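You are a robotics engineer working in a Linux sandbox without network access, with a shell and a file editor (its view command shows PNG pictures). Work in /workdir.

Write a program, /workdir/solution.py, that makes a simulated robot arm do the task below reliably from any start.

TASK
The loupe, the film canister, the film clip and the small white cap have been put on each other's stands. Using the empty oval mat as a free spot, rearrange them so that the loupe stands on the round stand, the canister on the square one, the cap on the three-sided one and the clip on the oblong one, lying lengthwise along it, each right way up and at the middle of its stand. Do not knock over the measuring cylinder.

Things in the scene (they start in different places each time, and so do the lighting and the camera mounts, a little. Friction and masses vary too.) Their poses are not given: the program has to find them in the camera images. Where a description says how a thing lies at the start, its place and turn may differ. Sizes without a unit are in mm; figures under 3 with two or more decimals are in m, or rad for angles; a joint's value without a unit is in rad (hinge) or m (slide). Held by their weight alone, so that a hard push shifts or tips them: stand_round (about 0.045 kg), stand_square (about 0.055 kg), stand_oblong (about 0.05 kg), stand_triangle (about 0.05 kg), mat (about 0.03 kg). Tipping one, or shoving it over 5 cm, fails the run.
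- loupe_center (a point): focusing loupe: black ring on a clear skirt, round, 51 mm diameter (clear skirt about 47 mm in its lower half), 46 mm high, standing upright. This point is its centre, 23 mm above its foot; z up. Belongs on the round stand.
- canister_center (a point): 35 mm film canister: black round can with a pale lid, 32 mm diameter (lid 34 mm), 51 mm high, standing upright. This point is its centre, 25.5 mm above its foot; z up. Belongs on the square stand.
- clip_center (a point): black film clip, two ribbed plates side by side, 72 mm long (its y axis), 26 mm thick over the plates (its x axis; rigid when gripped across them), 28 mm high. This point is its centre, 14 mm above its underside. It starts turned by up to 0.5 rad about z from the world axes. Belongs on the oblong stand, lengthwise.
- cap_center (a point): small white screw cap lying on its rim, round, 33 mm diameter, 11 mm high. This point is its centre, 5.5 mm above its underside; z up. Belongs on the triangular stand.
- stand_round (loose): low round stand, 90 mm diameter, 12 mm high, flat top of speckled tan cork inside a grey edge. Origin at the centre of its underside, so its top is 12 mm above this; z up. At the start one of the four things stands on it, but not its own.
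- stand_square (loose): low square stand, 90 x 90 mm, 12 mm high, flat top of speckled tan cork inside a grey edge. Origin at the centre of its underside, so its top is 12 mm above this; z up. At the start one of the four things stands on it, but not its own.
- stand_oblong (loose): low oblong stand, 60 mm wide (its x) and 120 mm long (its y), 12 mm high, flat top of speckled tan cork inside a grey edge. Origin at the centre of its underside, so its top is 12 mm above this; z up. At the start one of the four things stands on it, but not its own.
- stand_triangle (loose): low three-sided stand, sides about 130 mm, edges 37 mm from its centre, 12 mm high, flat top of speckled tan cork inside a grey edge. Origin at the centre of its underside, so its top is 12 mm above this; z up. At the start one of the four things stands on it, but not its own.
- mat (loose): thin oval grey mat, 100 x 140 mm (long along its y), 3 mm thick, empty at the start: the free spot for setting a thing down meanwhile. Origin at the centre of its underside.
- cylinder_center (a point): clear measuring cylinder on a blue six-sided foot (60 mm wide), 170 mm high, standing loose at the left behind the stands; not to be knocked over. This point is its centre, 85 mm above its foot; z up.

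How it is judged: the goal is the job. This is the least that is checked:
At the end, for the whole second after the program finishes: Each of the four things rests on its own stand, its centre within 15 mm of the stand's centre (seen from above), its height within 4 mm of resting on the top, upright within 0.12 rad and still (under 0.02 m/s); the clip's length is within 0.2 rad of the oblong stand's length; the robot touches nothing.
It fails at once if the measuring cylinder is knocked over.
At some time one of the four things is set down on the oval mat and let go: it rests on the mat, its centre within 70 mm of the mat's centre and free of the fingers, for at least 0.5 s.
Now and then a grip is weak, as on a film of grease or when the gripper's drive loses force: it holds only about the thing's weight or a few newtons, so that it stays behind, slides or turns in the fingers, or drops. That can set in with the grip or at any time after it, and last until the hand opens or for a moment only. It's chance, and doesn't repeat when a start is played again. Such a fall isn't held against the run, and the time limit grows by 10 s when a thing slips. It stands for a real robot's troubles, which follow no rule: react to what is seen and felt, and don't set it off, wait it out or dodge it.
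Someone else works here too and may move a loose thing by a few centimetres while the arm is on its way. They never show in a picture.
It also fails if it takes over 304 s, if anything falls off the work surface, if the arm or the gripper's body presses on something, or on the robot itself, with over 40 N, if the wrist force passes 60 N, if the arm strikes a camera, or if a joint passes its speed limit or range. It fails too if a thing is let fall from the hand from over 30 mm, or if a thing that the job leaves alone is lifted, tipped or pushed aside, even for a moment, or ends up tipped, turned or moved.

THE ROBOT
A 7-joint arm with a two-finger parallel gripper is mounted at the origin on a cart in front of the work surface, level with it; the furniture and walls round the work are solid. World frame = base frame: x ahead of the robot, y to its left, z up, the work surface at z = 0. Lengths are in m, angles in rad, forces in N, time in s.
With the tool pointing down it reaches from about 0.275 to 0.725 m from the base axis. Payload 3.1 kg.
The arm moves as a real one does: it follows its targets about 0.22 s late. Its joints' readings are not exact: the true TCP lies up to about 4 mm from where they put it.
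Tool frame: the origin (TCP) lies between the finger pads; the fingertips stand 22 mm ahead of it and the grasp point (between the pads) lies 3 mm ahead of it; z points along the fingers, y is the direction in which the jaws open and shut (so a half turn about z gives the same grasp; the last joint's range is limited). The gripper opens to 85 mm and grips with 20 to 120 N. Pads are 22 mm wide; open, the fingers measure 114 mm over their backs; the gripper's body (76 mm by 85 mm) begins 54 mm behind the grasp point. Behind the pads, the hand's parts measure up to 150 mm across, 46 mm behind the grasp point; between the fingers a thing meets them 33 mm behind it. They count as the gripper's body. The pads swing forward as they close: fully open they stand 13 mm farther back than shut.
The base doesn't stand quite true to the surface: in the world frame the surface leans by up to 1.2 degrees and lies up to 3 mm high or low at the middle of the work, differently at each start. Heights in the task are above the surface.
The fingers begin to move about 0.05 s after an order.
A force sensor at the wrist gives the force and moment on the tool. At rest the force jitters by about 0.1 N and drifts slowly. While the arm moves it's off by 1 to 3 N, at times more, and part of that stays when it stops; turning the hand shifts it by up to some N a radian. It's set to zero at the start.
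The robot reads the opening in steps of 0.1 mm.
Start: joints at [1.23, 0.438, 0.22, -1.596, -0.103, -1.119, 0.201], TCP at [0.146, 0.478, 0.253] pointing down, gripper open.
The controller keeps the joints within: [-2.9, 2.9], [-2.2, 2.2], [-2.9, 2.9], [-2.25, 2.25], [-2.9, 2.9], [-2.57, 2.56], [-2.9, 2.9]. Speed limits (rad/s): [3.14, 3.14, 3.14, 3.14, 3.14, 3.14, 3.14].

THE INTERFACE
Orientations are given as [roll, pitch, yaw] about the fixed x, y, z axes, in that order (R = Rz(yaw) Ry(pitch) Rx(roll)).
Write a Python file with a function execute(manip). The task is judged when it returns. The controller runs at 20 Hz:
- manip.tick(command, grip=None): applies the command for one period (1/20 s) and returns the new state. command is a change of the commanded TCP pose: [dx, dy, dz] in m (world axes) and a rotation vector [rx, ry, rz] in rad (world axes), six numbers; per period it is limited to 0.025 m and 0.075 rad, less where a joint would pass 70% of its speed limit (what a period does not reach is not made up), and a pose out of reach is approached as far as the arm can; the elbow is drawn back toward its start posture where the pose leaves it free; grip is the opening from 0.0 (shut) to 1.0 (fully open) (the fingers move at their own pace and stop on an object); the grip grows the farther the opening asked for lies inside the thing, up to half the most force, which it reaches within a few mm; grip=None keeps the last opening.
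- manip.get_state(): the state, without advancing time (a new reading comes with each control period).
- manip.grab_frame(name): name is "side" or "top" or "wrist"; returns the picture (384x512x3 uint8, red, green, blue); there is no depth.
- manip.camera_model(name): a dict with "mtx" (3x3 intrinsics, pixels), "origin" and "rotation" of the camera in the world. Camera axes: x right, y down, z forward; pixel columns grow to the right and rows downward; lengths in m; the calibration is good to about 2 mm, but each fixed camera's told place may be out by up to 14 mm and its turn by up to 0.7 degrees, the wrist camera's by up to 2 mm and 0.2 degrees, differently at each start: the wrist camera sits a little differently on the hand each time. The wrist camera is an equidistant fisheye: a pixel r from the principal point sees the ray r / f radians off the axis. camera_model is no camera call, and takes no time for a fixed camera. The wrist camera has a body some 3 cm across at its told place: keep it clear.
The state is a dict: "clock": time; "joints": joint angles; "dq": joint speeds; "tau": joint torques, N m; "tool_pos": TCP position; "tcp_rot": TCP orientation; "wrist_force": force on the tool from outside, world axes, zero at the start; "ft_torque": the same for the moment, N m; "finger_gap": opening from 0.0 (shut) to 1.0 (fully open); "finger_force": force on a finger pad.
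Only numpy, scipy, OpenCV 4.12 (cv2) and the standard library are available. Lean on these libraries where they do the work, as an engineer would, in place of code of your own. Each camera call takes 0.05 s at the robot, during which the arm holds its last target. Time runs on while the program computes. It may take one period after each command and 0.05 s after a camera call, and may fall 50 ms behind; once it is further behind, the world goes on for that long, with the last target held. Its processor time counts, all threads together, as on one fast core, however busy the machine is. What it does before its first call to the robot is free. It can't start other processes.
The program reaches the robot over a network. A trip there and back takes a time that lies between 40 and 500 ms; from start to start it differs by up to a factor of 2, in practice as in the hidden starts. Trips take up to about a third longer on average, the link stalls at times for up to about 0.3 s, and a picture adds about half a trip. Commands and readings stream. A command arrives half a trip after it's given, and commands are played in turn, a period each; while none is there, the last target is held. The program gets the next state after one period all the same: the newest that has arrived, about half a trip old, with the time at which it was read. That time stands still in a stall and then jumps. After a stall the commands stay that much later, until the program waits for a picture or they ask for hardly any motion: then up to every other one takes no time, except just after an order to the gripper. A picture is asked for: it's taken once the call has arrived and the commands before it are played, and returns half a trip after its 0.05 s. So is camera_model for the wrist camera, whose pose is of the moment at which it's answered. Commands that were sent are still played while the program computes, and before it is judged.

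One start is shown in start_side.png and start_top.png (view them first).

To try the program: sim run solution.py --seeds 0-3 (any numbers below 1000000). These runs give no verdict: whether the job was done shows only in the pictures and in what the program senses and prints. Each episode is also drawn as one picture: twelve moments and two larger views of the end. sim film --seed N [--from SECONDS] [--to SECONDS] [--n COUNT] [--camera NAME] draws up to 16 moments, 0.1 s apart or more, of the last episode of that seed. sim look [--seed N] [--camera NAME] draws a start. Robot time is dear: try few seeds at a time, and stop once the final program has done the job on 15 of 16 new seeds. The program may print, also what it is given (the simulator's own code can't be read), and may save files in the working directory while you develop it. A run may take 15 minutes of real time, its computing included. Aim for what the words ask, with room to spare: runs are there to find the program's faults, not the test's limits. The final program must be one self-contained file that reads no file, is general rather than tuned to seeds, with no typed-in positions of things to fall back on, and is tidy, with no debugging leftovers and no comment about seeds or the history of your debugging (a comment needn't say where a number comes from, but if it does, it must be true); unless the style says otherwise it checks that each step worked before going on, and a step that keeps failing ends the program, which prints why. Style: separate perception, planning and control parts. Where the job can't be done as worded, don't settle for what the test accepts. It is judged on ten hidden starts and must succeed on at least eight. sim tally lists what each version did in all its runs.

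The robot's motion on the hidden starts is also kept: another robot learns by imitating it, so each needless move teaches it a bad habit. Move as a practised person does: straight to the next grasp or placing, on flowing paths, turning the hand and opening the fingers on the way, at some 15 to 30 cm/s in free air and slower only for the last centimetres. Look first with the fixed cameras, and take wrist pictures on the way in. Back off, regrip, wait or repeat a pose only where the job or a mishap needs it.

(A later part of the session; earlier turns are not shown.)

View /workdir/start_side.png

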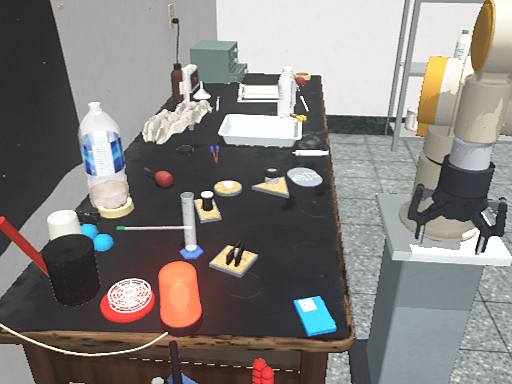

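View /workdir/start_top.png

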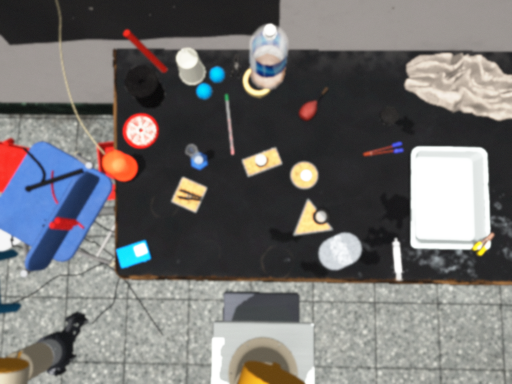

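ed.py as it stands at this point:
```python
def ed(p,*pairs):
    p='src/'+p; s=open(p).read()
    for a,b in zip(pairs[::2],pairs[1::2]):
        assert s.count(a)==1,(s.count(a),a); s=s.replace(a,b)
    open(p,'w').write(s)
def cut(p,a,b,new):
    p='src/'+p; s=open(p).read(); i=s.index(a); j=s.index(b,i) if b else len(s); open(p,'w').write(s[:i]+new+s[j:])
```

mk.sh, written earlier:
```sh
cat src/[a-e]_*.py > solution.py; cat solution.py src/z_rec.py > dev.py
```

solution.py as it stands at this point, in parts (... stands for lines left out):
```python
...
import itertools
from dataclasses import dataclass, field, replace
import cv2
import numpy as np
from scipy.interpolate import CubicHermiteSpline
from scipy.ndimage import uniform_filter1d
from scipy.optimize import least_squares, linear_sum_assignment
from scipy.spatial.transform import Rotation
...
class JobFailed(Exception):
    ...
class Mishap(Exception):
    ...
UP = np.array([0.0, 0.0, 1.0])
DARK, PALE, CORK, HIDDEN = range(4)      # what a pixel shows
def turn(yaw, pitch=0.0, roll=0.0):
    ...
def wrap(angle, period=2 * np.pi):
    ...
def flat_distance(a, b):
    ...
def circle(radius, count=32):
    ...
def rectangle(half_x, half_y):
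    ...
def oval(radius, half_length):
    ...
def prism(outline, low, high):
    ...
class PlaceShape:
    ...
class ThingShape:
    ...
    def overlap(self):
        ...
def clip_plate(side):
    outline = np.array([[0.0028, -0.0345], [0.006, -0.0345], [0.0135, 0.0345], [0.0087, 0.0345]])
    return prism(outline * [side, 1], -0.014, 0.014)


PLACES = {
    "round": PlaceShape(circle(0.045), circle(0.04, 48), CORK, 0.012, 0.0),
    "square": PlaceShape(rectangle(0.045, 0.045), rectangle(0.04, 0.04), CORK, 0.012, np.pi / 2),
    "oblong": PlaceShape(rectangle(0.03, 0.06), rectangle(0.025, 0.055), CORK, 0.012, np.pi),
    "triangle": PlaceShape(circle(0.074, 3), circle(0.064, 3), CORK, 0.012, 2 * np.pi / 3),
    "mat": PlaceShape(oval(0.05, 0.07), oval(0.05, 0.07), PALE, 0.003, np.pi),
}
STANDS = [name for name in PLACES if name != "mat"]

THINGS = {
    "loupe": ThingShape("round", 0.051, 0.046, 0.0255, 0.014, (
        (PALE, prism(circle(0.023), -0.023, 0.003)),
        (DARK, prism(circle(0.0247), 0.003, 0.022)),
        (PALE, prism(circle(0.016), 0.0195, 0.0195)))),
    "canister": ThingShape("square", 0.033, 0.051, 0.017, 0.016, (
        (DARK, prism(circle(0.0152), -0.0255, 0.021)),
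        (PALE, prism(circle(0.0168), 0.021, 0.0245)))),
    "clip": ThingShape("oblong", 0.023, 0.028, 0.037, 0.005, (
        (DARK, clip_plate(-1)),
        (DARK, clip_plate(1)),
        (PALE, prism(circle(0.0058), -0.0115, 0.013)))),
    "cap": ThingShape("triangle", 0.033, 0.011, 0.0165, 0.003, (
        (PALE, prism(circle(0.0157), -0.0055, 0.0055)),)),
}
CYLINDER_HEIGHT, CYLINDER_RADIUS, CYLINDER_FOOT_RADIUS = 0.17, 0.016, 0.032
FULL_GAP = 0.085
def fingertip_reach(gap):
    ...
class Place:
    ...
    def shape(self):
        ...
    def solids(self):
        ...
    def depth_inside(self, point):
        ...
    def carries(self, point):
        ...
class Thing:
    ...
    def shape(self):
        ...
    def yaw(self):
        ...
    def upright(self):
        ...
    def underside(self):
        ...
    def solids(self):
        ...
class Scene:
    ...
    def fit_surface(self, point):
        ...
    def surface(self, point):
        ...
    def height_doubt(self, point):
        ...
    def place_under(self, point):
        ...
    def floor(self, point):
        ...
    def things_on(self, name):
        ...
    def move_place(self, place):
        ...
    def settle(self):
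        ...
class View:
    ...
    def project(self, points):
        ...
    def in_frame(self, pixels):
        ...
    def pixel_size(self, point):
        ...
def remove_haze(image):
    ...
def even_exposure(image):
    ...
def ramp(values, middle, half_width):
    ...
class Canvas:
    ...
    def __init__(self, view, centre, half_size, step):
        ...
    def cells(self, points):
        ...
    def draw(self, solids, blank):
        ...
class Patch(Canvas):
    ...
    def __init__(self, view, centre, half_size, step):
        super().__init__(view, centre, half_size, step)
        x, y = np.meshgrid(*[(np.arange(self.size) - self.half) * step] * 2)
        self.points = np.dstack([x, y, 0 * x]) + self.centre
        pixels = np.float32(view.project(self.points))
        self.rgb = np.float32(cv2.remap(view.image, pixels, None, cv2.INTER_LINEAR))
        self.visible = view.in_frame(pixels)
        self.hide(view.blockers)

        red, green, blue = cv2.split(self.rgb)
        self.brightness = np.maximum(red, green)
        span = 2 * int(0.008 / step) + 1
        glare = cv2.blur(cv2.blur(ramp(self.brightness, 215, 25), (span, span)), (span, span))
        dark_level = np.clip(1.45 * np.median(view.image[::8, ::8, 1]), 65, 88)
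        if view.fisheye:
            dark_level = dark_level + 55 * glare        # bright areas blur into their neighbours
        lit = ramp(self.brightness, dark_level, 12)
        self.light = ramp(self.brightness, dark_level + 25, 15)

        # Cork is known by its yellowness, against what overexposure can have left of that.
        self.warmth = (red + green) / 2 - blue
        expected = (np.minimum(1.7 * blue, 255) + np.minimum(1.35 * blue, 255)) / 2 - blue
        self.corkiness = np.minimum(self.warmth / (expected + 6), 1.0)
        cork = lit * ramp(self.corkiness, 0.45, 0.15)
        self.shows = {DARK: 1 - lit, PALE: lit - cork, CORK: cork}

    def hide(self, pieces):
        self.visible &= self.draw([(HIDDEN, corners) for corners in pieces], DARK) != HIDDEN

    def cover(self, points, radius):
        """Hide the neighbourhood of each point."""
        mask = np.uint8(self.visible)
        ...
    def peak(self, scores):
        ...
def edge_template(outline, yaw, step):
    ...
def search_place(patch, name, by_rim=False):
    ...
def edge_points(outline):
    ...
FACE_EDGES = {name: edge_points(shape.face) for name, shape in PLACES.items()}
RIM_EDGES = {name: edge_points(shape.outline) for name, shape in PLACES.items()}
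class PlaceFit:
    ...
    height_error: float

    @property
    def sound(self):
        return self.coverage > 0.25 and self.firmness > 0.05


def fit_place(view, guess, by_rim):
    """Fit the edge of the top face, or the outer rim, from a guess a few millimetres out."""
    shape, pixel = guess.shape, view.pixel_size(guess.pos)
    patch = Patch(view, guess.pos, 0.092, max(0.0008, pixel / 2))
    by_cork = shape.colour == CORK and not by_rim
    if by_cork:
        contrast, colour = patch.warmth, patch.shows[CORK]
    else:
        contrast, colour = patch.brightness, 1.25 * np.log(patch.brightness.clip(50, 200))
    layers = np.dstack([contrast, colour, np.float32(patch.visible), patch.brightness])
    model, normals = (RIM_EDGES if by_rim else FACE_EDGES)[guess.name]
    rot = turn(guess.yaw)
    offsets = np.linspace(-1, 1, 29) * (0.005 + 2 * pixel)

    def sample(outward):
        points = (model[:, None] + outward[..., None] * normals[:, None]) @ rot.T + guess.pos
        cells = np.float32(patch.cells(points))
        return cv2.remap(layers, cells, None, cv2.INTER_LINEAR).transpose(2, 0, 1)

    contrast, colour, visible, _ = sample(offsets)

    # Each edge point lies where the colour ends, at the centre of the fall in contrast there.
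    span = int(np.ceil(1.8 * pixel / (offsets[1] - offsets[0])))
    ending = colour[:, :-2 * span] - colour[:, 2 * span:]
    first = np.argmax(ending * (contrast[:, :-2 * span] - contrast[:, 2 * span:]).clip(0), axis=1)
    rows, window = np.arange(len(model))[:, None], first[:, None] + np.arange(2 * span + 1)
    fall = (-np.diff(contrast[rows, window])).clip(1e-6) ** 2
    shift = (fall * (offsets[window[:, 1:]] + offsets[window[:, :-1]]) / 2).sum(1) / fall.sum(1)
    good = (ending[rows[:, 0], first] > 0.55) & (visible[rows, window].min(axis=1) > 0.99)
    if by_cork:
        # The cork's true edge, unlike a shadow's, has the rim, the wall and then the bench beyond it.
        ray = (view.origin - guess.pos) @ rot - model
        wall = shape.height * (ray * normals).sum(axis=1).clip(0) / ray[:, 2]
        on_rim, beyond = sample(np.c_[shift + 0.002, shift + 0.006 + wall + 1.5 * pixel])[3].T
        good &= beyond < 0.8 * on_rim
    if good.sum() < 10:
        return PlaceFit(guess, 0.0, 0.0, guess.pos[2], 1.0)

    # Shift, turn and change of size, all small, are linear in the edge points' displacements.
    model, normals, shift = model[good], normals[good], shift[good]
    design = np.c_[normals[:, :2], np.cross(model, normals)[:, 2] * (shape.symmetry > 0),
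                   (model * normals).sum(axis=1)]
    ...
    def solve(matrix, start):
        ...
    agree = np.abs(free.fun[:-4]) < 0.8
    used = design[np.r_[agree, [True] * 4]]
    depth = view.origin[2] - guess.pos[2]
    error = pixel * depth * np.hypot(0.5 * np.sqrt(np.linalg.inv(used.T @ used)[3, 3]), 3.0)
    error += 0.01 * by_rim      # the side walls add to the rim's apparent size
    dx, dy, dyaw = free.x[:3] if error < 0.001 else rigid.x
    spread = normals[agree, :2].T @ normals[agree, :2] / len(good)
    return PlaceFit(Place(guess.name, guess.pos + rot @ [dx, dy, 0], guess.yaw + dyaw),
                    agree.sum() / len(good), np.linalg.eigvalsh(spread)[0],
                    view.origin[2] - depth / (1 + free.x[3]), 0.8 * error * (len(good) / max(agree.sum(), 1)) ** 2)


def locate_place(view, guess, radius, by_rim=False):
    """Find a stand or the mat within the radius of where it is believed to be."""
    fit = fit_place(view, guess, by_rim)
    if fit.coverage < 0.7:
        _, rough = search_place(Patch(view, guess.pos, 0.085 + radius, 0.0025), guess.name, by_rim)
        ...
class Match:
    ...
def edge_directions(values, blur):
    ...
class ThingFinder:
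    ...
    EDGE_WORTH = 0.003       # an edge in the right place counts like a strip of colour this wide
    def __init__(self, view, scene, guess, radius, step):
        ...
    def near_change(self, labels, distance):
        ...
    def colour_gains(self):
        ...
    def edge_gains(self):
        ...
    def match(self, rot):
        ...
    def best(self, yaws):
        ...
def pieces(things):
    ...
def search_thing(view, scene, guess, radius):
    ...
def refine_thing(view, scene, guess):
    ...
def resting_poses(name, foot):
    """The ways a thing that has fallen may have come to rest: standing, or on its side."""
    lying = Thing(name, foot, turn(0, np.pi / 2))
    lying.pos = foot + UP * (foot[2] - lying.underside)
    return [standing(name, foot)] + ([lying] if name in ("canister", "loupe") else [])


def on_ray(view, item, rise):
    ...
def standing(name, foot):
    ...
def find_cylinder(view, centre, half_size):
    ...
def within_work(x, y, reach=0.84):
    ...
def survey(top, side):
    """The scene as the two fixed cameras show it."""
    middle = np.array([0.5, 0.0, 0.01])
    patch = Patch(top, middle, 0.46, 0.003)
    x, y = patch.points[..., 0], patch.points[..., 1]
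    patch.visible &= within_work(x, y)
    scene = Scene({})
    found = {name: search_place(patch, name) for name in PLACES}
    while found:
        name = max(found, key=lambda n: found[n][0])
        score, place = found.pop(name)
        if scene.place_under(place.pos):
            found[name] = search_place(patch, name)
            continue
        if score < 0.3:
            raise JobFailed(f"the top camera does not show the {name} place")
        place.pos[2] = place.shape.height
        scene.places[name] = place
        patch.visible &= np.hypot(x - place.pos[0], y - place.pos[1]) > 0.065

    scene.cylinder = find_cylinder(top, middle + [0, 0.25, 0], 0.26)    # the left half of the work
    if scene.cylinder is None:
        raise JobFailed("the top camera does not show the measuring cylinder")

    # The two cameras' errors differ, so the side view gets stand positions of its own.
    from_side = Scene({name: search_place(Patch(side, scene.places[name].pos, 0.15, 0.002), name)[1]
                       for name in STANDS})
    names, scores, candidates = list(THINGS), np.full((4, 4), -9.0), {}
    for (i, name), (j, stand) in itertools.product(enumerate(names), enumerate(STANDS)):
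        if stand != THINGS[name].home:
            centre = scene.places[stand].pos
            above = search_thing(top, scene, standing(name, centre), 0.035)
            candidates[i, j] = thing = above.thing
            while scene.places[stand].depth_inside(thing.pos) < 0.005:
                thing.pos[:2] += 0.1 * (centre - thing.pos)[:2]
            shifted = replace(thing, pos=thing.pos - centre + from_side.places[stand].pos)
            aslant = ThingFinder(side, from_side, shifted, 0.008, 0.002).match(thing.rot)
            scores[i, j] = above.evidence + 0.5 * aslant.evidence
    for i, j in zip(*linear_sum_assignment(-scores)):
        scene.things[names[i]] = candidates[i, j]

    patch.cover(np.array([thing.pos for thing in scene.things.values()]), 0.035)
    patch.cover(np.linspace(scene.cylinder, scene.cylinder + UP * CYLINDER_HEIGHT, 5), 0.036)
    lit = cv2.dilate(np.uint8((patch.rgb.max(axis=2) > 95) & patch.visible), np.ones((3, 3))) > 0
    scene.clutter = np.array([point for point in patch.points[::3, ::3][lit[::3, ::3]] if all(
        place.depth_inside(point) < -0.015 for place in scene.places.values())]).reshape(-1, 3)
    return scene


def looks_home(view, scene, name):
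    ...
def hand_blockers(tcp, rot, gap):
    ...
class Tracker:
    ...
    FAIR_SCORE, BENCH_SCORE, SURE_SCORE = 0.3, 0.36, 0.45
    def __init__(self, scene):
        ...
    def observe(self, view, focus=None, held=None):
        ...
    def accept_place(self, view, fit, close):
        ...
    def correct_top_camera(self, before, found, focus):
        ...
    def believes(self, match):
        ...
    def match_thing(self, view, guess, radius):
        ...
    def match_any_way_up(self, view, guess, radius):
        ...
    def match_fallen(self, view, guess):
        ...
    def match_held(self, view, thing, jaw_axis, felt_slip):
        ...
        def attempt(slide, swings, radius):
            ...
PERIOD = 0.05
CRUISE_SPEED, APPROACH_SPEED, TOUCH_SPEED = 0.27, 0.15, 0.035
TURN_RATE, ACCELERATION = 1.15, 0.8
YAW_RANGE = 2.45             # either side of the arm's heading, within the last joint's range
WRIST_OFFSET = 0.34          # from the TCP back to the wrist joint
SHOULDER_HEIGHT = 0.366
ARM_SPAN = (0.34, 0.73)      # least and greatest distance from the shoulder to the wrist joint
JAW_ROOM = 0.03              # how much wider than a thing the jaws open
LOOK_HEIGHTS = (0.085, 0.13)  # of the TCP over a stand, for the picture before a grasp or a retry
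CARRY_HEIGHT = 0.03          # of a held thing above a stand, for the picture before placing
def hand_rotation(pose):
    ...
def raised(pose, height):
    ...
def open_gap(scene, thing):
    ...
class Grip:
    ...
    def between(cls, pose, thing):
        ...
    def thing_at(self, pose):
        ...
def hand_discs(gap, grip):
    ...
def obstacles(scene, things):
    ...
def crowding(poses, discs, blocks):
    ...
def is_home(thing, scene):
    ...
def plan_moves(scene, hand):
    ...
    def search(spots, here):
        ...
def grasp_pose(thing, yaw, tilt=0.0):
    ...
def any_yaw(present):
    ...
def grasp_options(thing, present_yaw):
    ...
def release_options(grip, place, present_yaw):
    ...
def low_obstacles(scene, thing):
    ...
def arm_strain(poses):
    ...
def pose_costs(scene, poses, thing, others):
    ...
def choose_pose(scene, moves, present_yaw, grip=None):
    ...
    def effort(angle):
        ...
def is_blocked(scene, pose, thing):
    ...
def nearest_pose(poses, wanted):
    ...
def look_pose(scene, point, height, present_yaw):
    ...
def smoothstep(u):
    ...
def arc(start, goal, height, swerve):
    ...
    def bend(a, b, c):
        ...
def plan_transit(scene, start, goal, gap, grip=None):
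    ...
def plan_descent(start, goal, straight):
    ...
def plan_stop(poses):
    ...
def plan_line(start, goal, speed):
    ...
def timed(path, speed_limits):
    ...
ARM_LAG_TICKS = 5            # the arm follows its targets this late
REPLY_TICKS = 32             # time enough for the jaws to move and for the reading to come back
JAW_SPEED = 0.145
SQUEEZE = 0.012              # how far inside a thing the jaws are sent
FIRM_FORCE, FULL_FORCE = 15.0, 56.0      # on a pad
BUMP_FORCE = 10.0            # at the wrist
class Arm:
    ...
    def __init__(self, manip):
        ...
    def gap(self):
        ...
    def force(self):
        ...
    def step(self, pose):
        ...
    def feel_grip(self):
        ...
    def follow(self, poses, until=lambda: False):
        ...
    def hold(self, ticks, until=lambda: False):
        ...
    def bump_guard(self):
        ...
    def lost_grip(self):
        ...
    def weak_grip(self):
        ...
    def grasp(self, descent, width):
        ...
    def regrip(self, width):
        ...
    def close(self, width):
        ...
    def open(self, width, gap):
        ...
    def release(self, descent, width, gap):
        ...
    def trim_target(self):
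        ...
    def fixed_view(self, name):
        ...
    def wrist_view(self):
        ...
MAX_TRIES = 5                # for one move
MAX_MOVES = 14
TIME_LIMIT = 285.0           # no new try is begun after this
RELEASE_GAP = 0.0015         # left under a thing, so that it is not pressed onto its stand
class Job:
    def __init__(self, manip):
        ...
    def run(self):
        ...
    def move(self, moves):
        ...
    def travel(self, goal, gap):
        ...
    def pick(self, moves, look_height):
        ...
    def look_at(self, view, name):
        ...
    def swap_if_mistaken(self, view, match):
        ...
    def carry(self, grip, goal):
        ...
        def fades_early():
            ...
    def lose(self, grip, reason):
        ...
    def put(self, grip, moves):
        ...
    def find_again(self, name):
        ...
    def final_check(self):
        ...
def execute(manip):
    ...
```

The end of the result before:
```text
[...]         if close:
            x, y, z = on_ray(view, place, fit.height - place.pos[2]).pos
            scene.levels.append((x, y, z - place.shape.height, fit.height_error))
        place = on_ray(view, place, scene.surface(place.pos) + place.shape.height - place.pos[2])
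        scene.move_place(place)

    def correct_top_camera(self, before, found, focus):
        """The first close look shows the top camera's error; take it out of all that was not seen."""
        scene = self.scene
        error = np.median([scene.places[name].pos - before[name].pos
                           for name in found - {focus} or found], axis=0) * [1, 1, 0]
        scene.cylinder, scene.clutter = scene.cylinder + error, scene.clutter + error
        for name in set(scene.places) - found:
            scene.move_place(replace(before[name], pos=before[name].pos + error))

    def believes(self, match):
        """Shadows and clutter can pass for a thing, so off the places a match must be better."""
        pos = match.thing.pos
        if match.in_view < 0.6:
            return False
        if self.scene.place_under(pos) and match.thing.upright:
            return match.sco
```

```bash
cd /workdir; python3 - <<'E'
from ed import *
ed('a_head.py','0.0255, 0.014, (','0.0255, 0.013, (')
ed('b_perc.py','''def fit_place(view, guess, by_rim):
    """Fit the edge of the top face, or the outer rim, from a guess a few millimetres out."""''','''def measure_edge(view, guess, model, normals, by_rim):
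    """How far outward of each model point the picture shows the edge, and whether it does at all."""''',
'''    model, normals = (RIM_EDGES if by_rim else FACE_EDGES)[guess.name]
''','','''    if good.sum() < 10:''','''    return shift, good


def fit_place(view, guess, by_rim):
    """Fit the edge of the top face, or the outer rim, from a guess a few millimetres out."""
    shape, pixel = guess.shape, view.pixel_size(guess.pos)
    model, normals = (RIM_EDGES if by_rim else FACE_EDGES)[guess.name]
    shift, good = measure_edge(view, guess, model, normals, by_rim)
    if good.sum() < 10:''','''    return PlaceFit(Place(guess.name, guess.pos + rot @ [dx, dy, 0], guess.yaw + dyaw),
                    agree.sum() / len(good), np.linalg.eigvalsh(spread)[0],
                    view.origin[2] - depth / (1 + free.x[3]), 0.8 * error * (len(good) / max(agree.sum(), 1)) ** 2)
''','''    coverage = max(agree.sum(), 1) / len(good)
    return PlaceFit(Place(guess.name, guess.pos + turn(guess.yaw) @ [dx, dy, 0], guess.yaw + dyaw),
                    coverage, np.linalg.eigvalsh(spread)[0],
                    view.origin[2] - depth / (1 + free.x[3]), 0.8 * error / coverage ** 2)
''','''        self.corkiness = np.minimum(self.warmth / (expected + 6), 1.0)
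        cork = lit * ramp(self.corkiness, 0.45, 0.15)''','''        cork = lit * ramp(self.warmth / (expected + 6), 0.45, 0.15)''',
'''    scene.cylinder = find_cylinder(top, middle + [0, 0.25, 0], 0.26)    # the left half of the work
    if scene.cylinder is None:
        raise JobFailed("the top camera does not show the measuring cylinder")
''','''    for view in (top, side):
        scene.cylinder = find_cylinder(view, middle + [0, 0.25, 0], 0.26)   # the work's left half
        if scene.cylinder is not None:
            break
    else:
        raise JobFailed("the fixed cameras do not show the measuring cylinder")
''','def hide(self, pieces):','def hide(self, blocks):','for corners in pieces], DARK','for corners in blocks], DARK',
'''    """The ways a thing that has fallen may have come to rest: standing, or on its side."""''','''    """The poses a fallen thing can be recovered from: standing or, if its top shows, lying."""''')
E
sh mk.sh; awk 'length>100{print FNR": "length}' solution.py | tr '\n' ' '; python3 -m pyflakes solution.py 2>&1 | head
mkdir -p d/lk; for s in $(seq 200 259); do f=$(sim look --seed $s --camera top | awk '{print $2}'); cp $f d/lk/$s.png; done
python3 - <<'E'
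exec(open('tl.py').read())
o=pickle.load(open(glob.glob('d/ex_*')[0],'rb')); c=[]
m=dict(o['top'][1]); m['origin']=np.array([.40,.03,1.39]); m['rotation']=np.array([-3.06,0,-1.571])
for f in sorted(glob.glob('d/lk/*')):
    v=V(cv2.imread(f)[...,::-1].copy(),m)
    try: s=survey(v,v); im=ov(v,[],1,s.cylinder); [cv2.putText(im,n[:3]+' '+''.join(t.name[:3] for t in s.things_on(n)),np.int32(v.project(p.pos)+[-20,28]).tolist(),0,.36,(0,255,0)) for n,p in s.places.items()]
    except JobFailed as e: print(f,e); im=ov(v,[],1)
    c.append(im[100:275,120:400])
sheet(c,7)
E
```

View /workdir/d/m.png

```text
193: 102 422: 101 450: 102 536: 102 578: 102 609: 101 735: 104 746: 101 800: 102 823: 101 828: 102 845: 102 846: 101 901: 103 1009: 101 1013: 104 1057: 104 1062: 101 1177: 102 1180: 102 1192: 102 1219: 103 1298: 101 1363: 103 1404: 101 1491: 102
```

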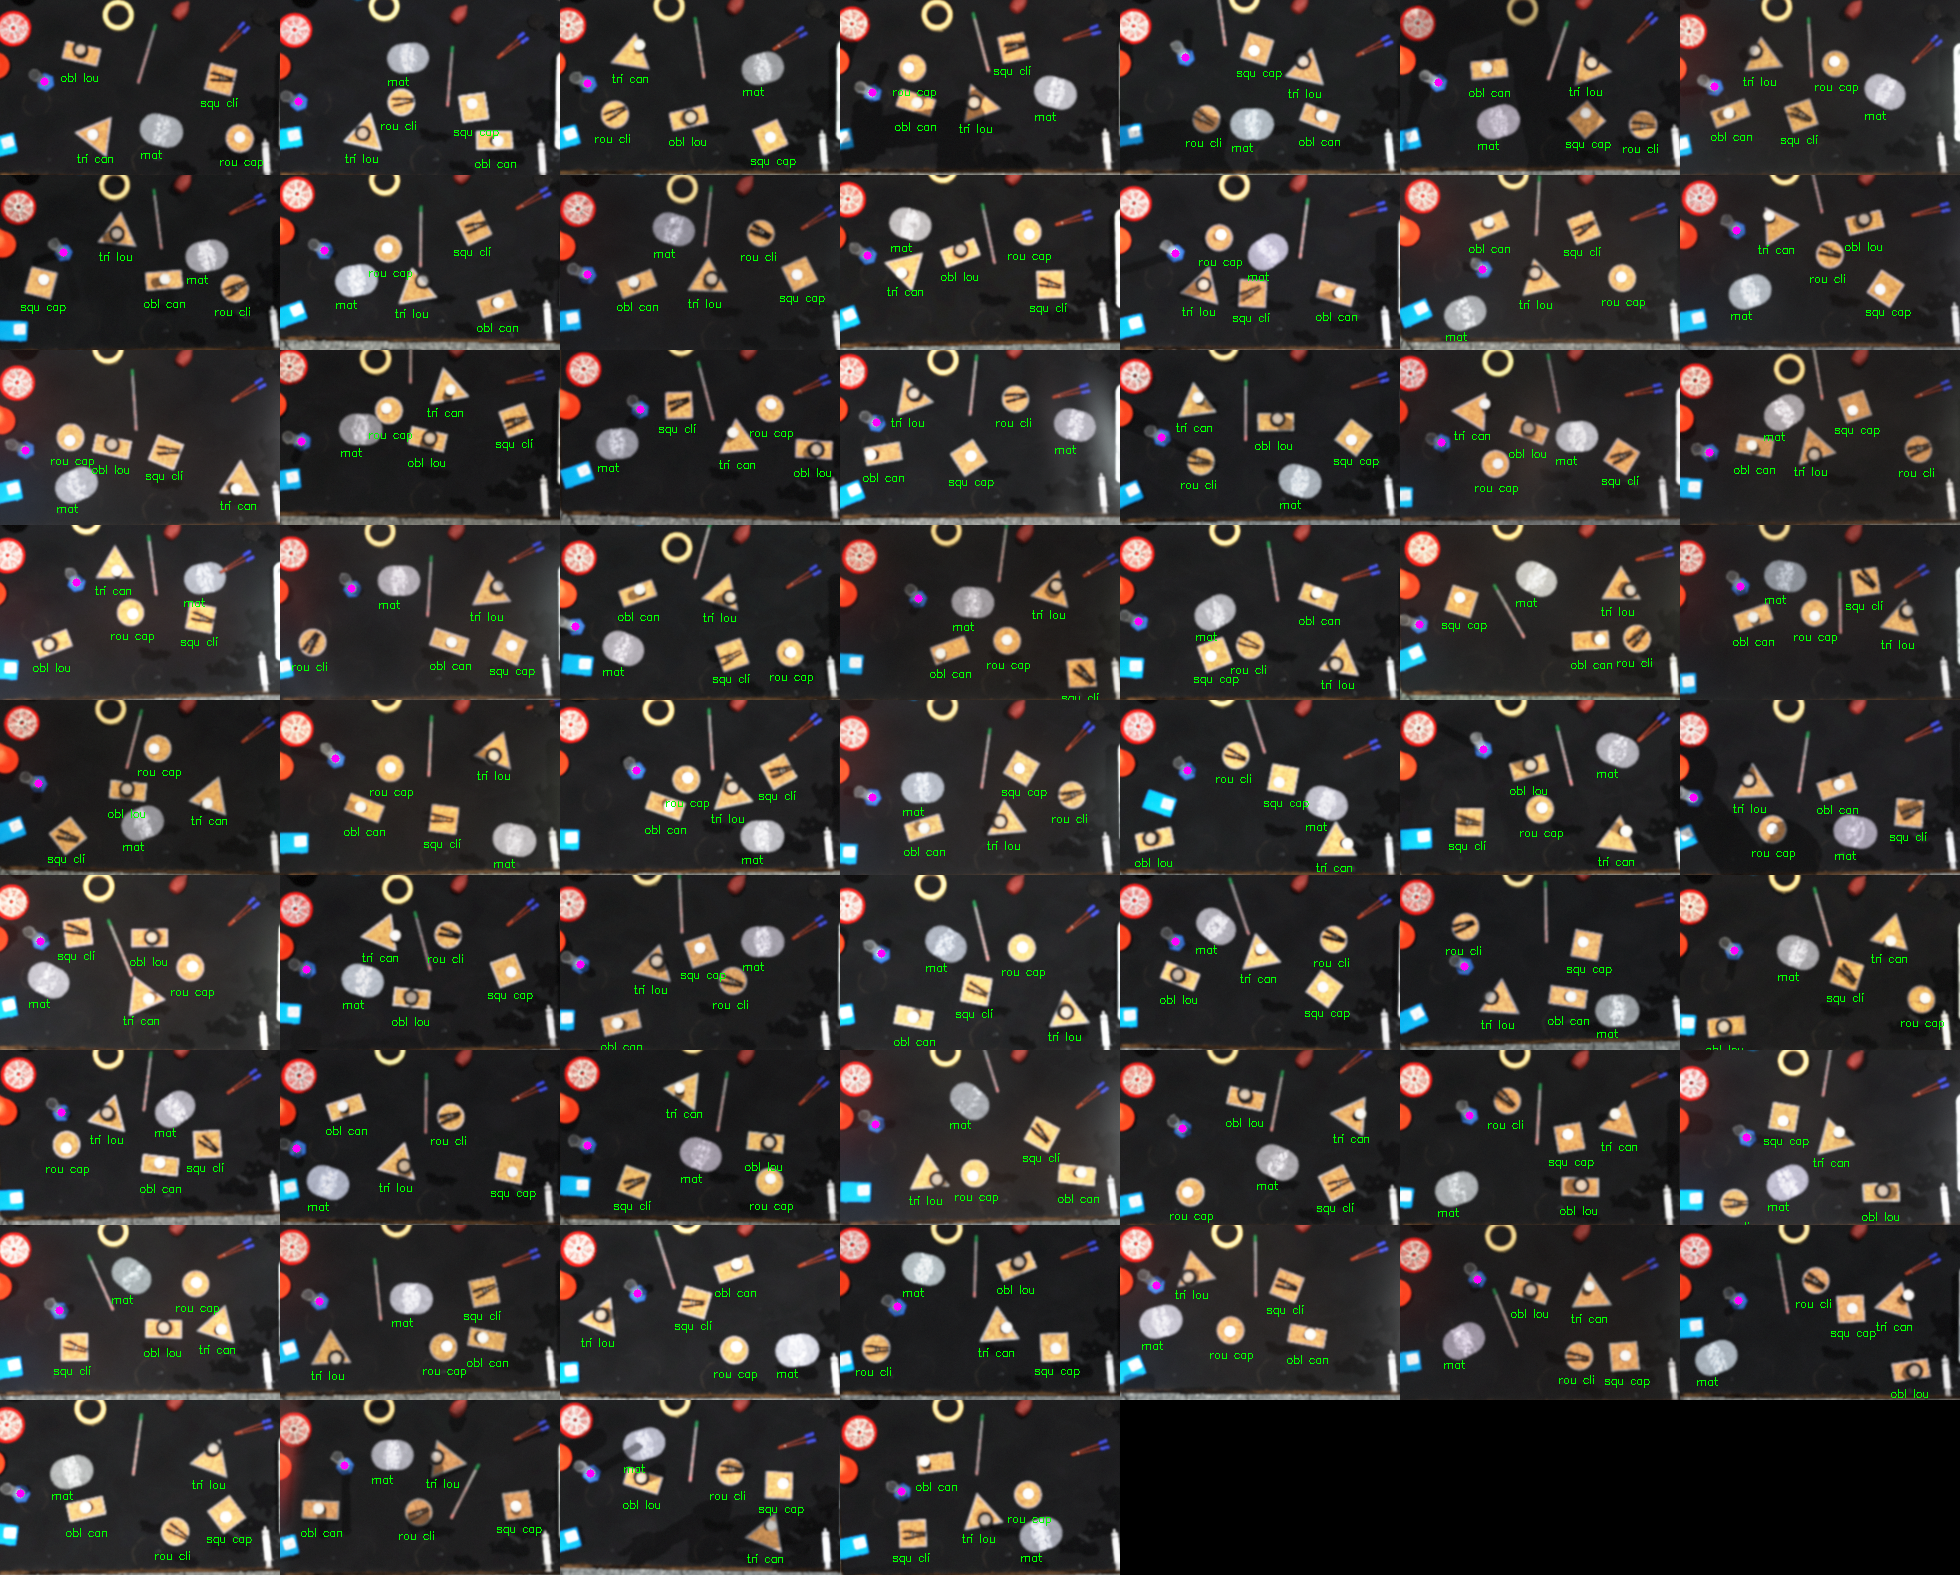

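```bash
cd /workdir; OMP_NUM_THREADS=1 python3 - <<'E'
exec(open('tl.py').read())
o=pickle.load(open(glob.glob('d/ex_*')[0],'rb')); R=[]
m=dict(o['top'][1]); m['origin']=np.array([.40,.03,1.39]); m['rotation']=np.array([-3.06,0,-1.571])
for f in sorted(glob.glob('d/lk/*')):
    v=V(cv2.imread(f)[...,::-1].copy(),m); sc=survey(v,v); p=np.array([.146,.478,.253,1.27,0]); P=[]; cl=1; th=1; bl=0; tm=0
    def go(h,g,gap,grip):
        global p,cl,th,tm
        t=time.time(); Q=np.vstack([plan_transit(sc,p,h,gap,grip),plan_descent(h,g,.02)]); tm=max(tm,time.time()-t); P.append(Q); p=g; sc.seen_close.add('x')
        B=obstacles(sc,[t for t in sc.things.values() if grip]); B[:,4]=1; D=hand_discs(gap,grip); cl=min(cl,1-crowding(Q,D,B[:1]).max()); th=min(th,1-crowding(Q,D,B[1:]).max())
    while mv:=plan_moves(sc,p):
        n,gl=mv[0]; t=sc.things[n]; g=choose_pose(sc,mv,p[3]); go(np.r_[g[:2],.097,g[3:]],g,open_gap(sc,t),None); bl+=is_blocked(sc,g,t)+10*(np.linalg.norm(g[:3]-grasp_pose(t,0)[:3])>.001)
        gr=Grip.between(g,sc.things.pop(n)); r=choose_pose(sc,mv,p[3],gr); go(raised(r,.03),r,t.shape.width,gr); sc.things[n]=gr.thing_at(r)
    Q=np.vstack(P); d=np.diff(Q,axis=0); R.append([int(f[5:8]),cl,th,bl,abs(d[:,3]).sum(),abs(d[:,3]).max(),np.linalg.norm(d[:,:3],axis=1).max(),np.vstack(P[1:])[:,2].max(),tm])
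R=np.array(R); print(R[np.argsort(R[:,1])[:6]]); print(R.min(0),np.median(R,0),R.max(0),sep='\n')
E
sim run solution.py --seeds 100-107 | grep -v printed:
```

```text
[[217.       0.0102   0.014    0.       2.0453   0.0339   0.0135   0.103    0.0081]
 [206.       0.0105   0.016    0.       3.4415   0.0379   0.0135   0.1052   0.002 ]
 [227.       0.0184   0.0239   0.       4.1397   0.0349   0.0135   0.117    0.0025]
 [239.       0.0307   0.025    0.       2.84     0.0404   0.0135   0.1489   0.0093]
 [253.       0.0335   0.016    0.       1.1733   0.0178   0.0135   0.1899   0.0121]
 [242.       0.0342   0.0318   0.       3.6166   0.0369   0.0135   0.103    0.0018]]
[200.       0.0102   0.014    0.       0.1262   0.0025   0.0133   0.103    0.001 ]
[229.5      0.0457   0.0218   0.       0.9989   0.0232   0.0135   0.1097   0.0025]
[259.       0.1317   0.0472   0.       4.1397   0.0494   0.0135   0.2462   0.0174]
seed 100: ran (56.83 s, 2.16 s of it while the program computed)
  peaks (forces smoothed over 0.04 s; joint_speed as a share of its limit): {'wrist_N': 14.42, 'joint_speed': 0.35}
    loupe: it may have shifted in the hand
    Done: each thing is on its own stand.
seed 101: stopped at 24.20 s: the force at the wrist passed 60 N (24.2 s, 1.12 s of it while the program computed)
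  peaks (forces smoothed over 0.04 s; joint_speed as a share of its limit): {'wrist_N': 61.35, 'joint_speed': 0.32}
seed 102: ran (53.53 s, 1.5 s of it while the program computed)
  peaks (forces smoothed over 0.04 s; joint_speed as a share of its limit): {'wrist_N': 16.13, 'joint_speed': 0.33}
    Done: each thing is on its own stand.
seed 103: ran (76.5 s, 2.22 s of it while the program computed)
  peaks (forces smoothed over 0.04 s; joint_speed as a share of its limit): {'wrist_N': 14.07, 'joint_speed': 0.31}
    clip: it may have shifted in the hand
    Done: each thing is on its own stand.
seed 104: ran (60.28 s, 1.43 s of it while the program computed)
  peaks (forces smoothed over 0.04 s; joint_speed as a share of its limit): {'wrist_N': 15.14, 'joint_speed': 0.27}
    canister: the grip feels weak
    Done: each thing is on its own stand.
seed 105: ran (68.23 s, 1.93 s of it while the program computed)
  peaks (forces smoothed over 0.04 s; joint_speed as a share of its limit): {'wrist_N': 14.86, 'joint_speed': 0.34}
    Done: each thing is on its own stand.
seed 106: ran (76.51 s, 2.33 s of it while the program computed)
  peaks (forces smoothed over 0.04 s; joint_speed as a share of its limit): {'wrist_N': 13.72, 'joint_speed': 0.37}
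    cap: it slipped out of the hand
    Done: each thing is on its own stand.
seed 107: ran (62.12 s, 1.77 s of it while the program computed)
  peaks (forces smoothed over 0.04 s; joint_speed as a share of its limit): {'wrist_N': 14.46, 'joint_speed': 0.31}
    Done: each thing is on its own stand.
seed 100 drawn, picture: /workdir/pics/film_53_100.png
seed 101 drawn, picture: /workdir/pics/film_53_101.png
seed 102 drawn, picture: /workdir/pics/film_53_102.png
seed 103 drawn, picture: /workdir/pics/film_53_103.png
seed 104 drawn, picture: /workdir/pics/film_53_104.png
seed 105 drawn, picture: /workdir/pics/film_53_105.png
seed 106 drawn, picture: /workdir/pics/film_53_106.png
seed 107 drawn, picture: /workdir/pics/film_53_107.png
8 run
```

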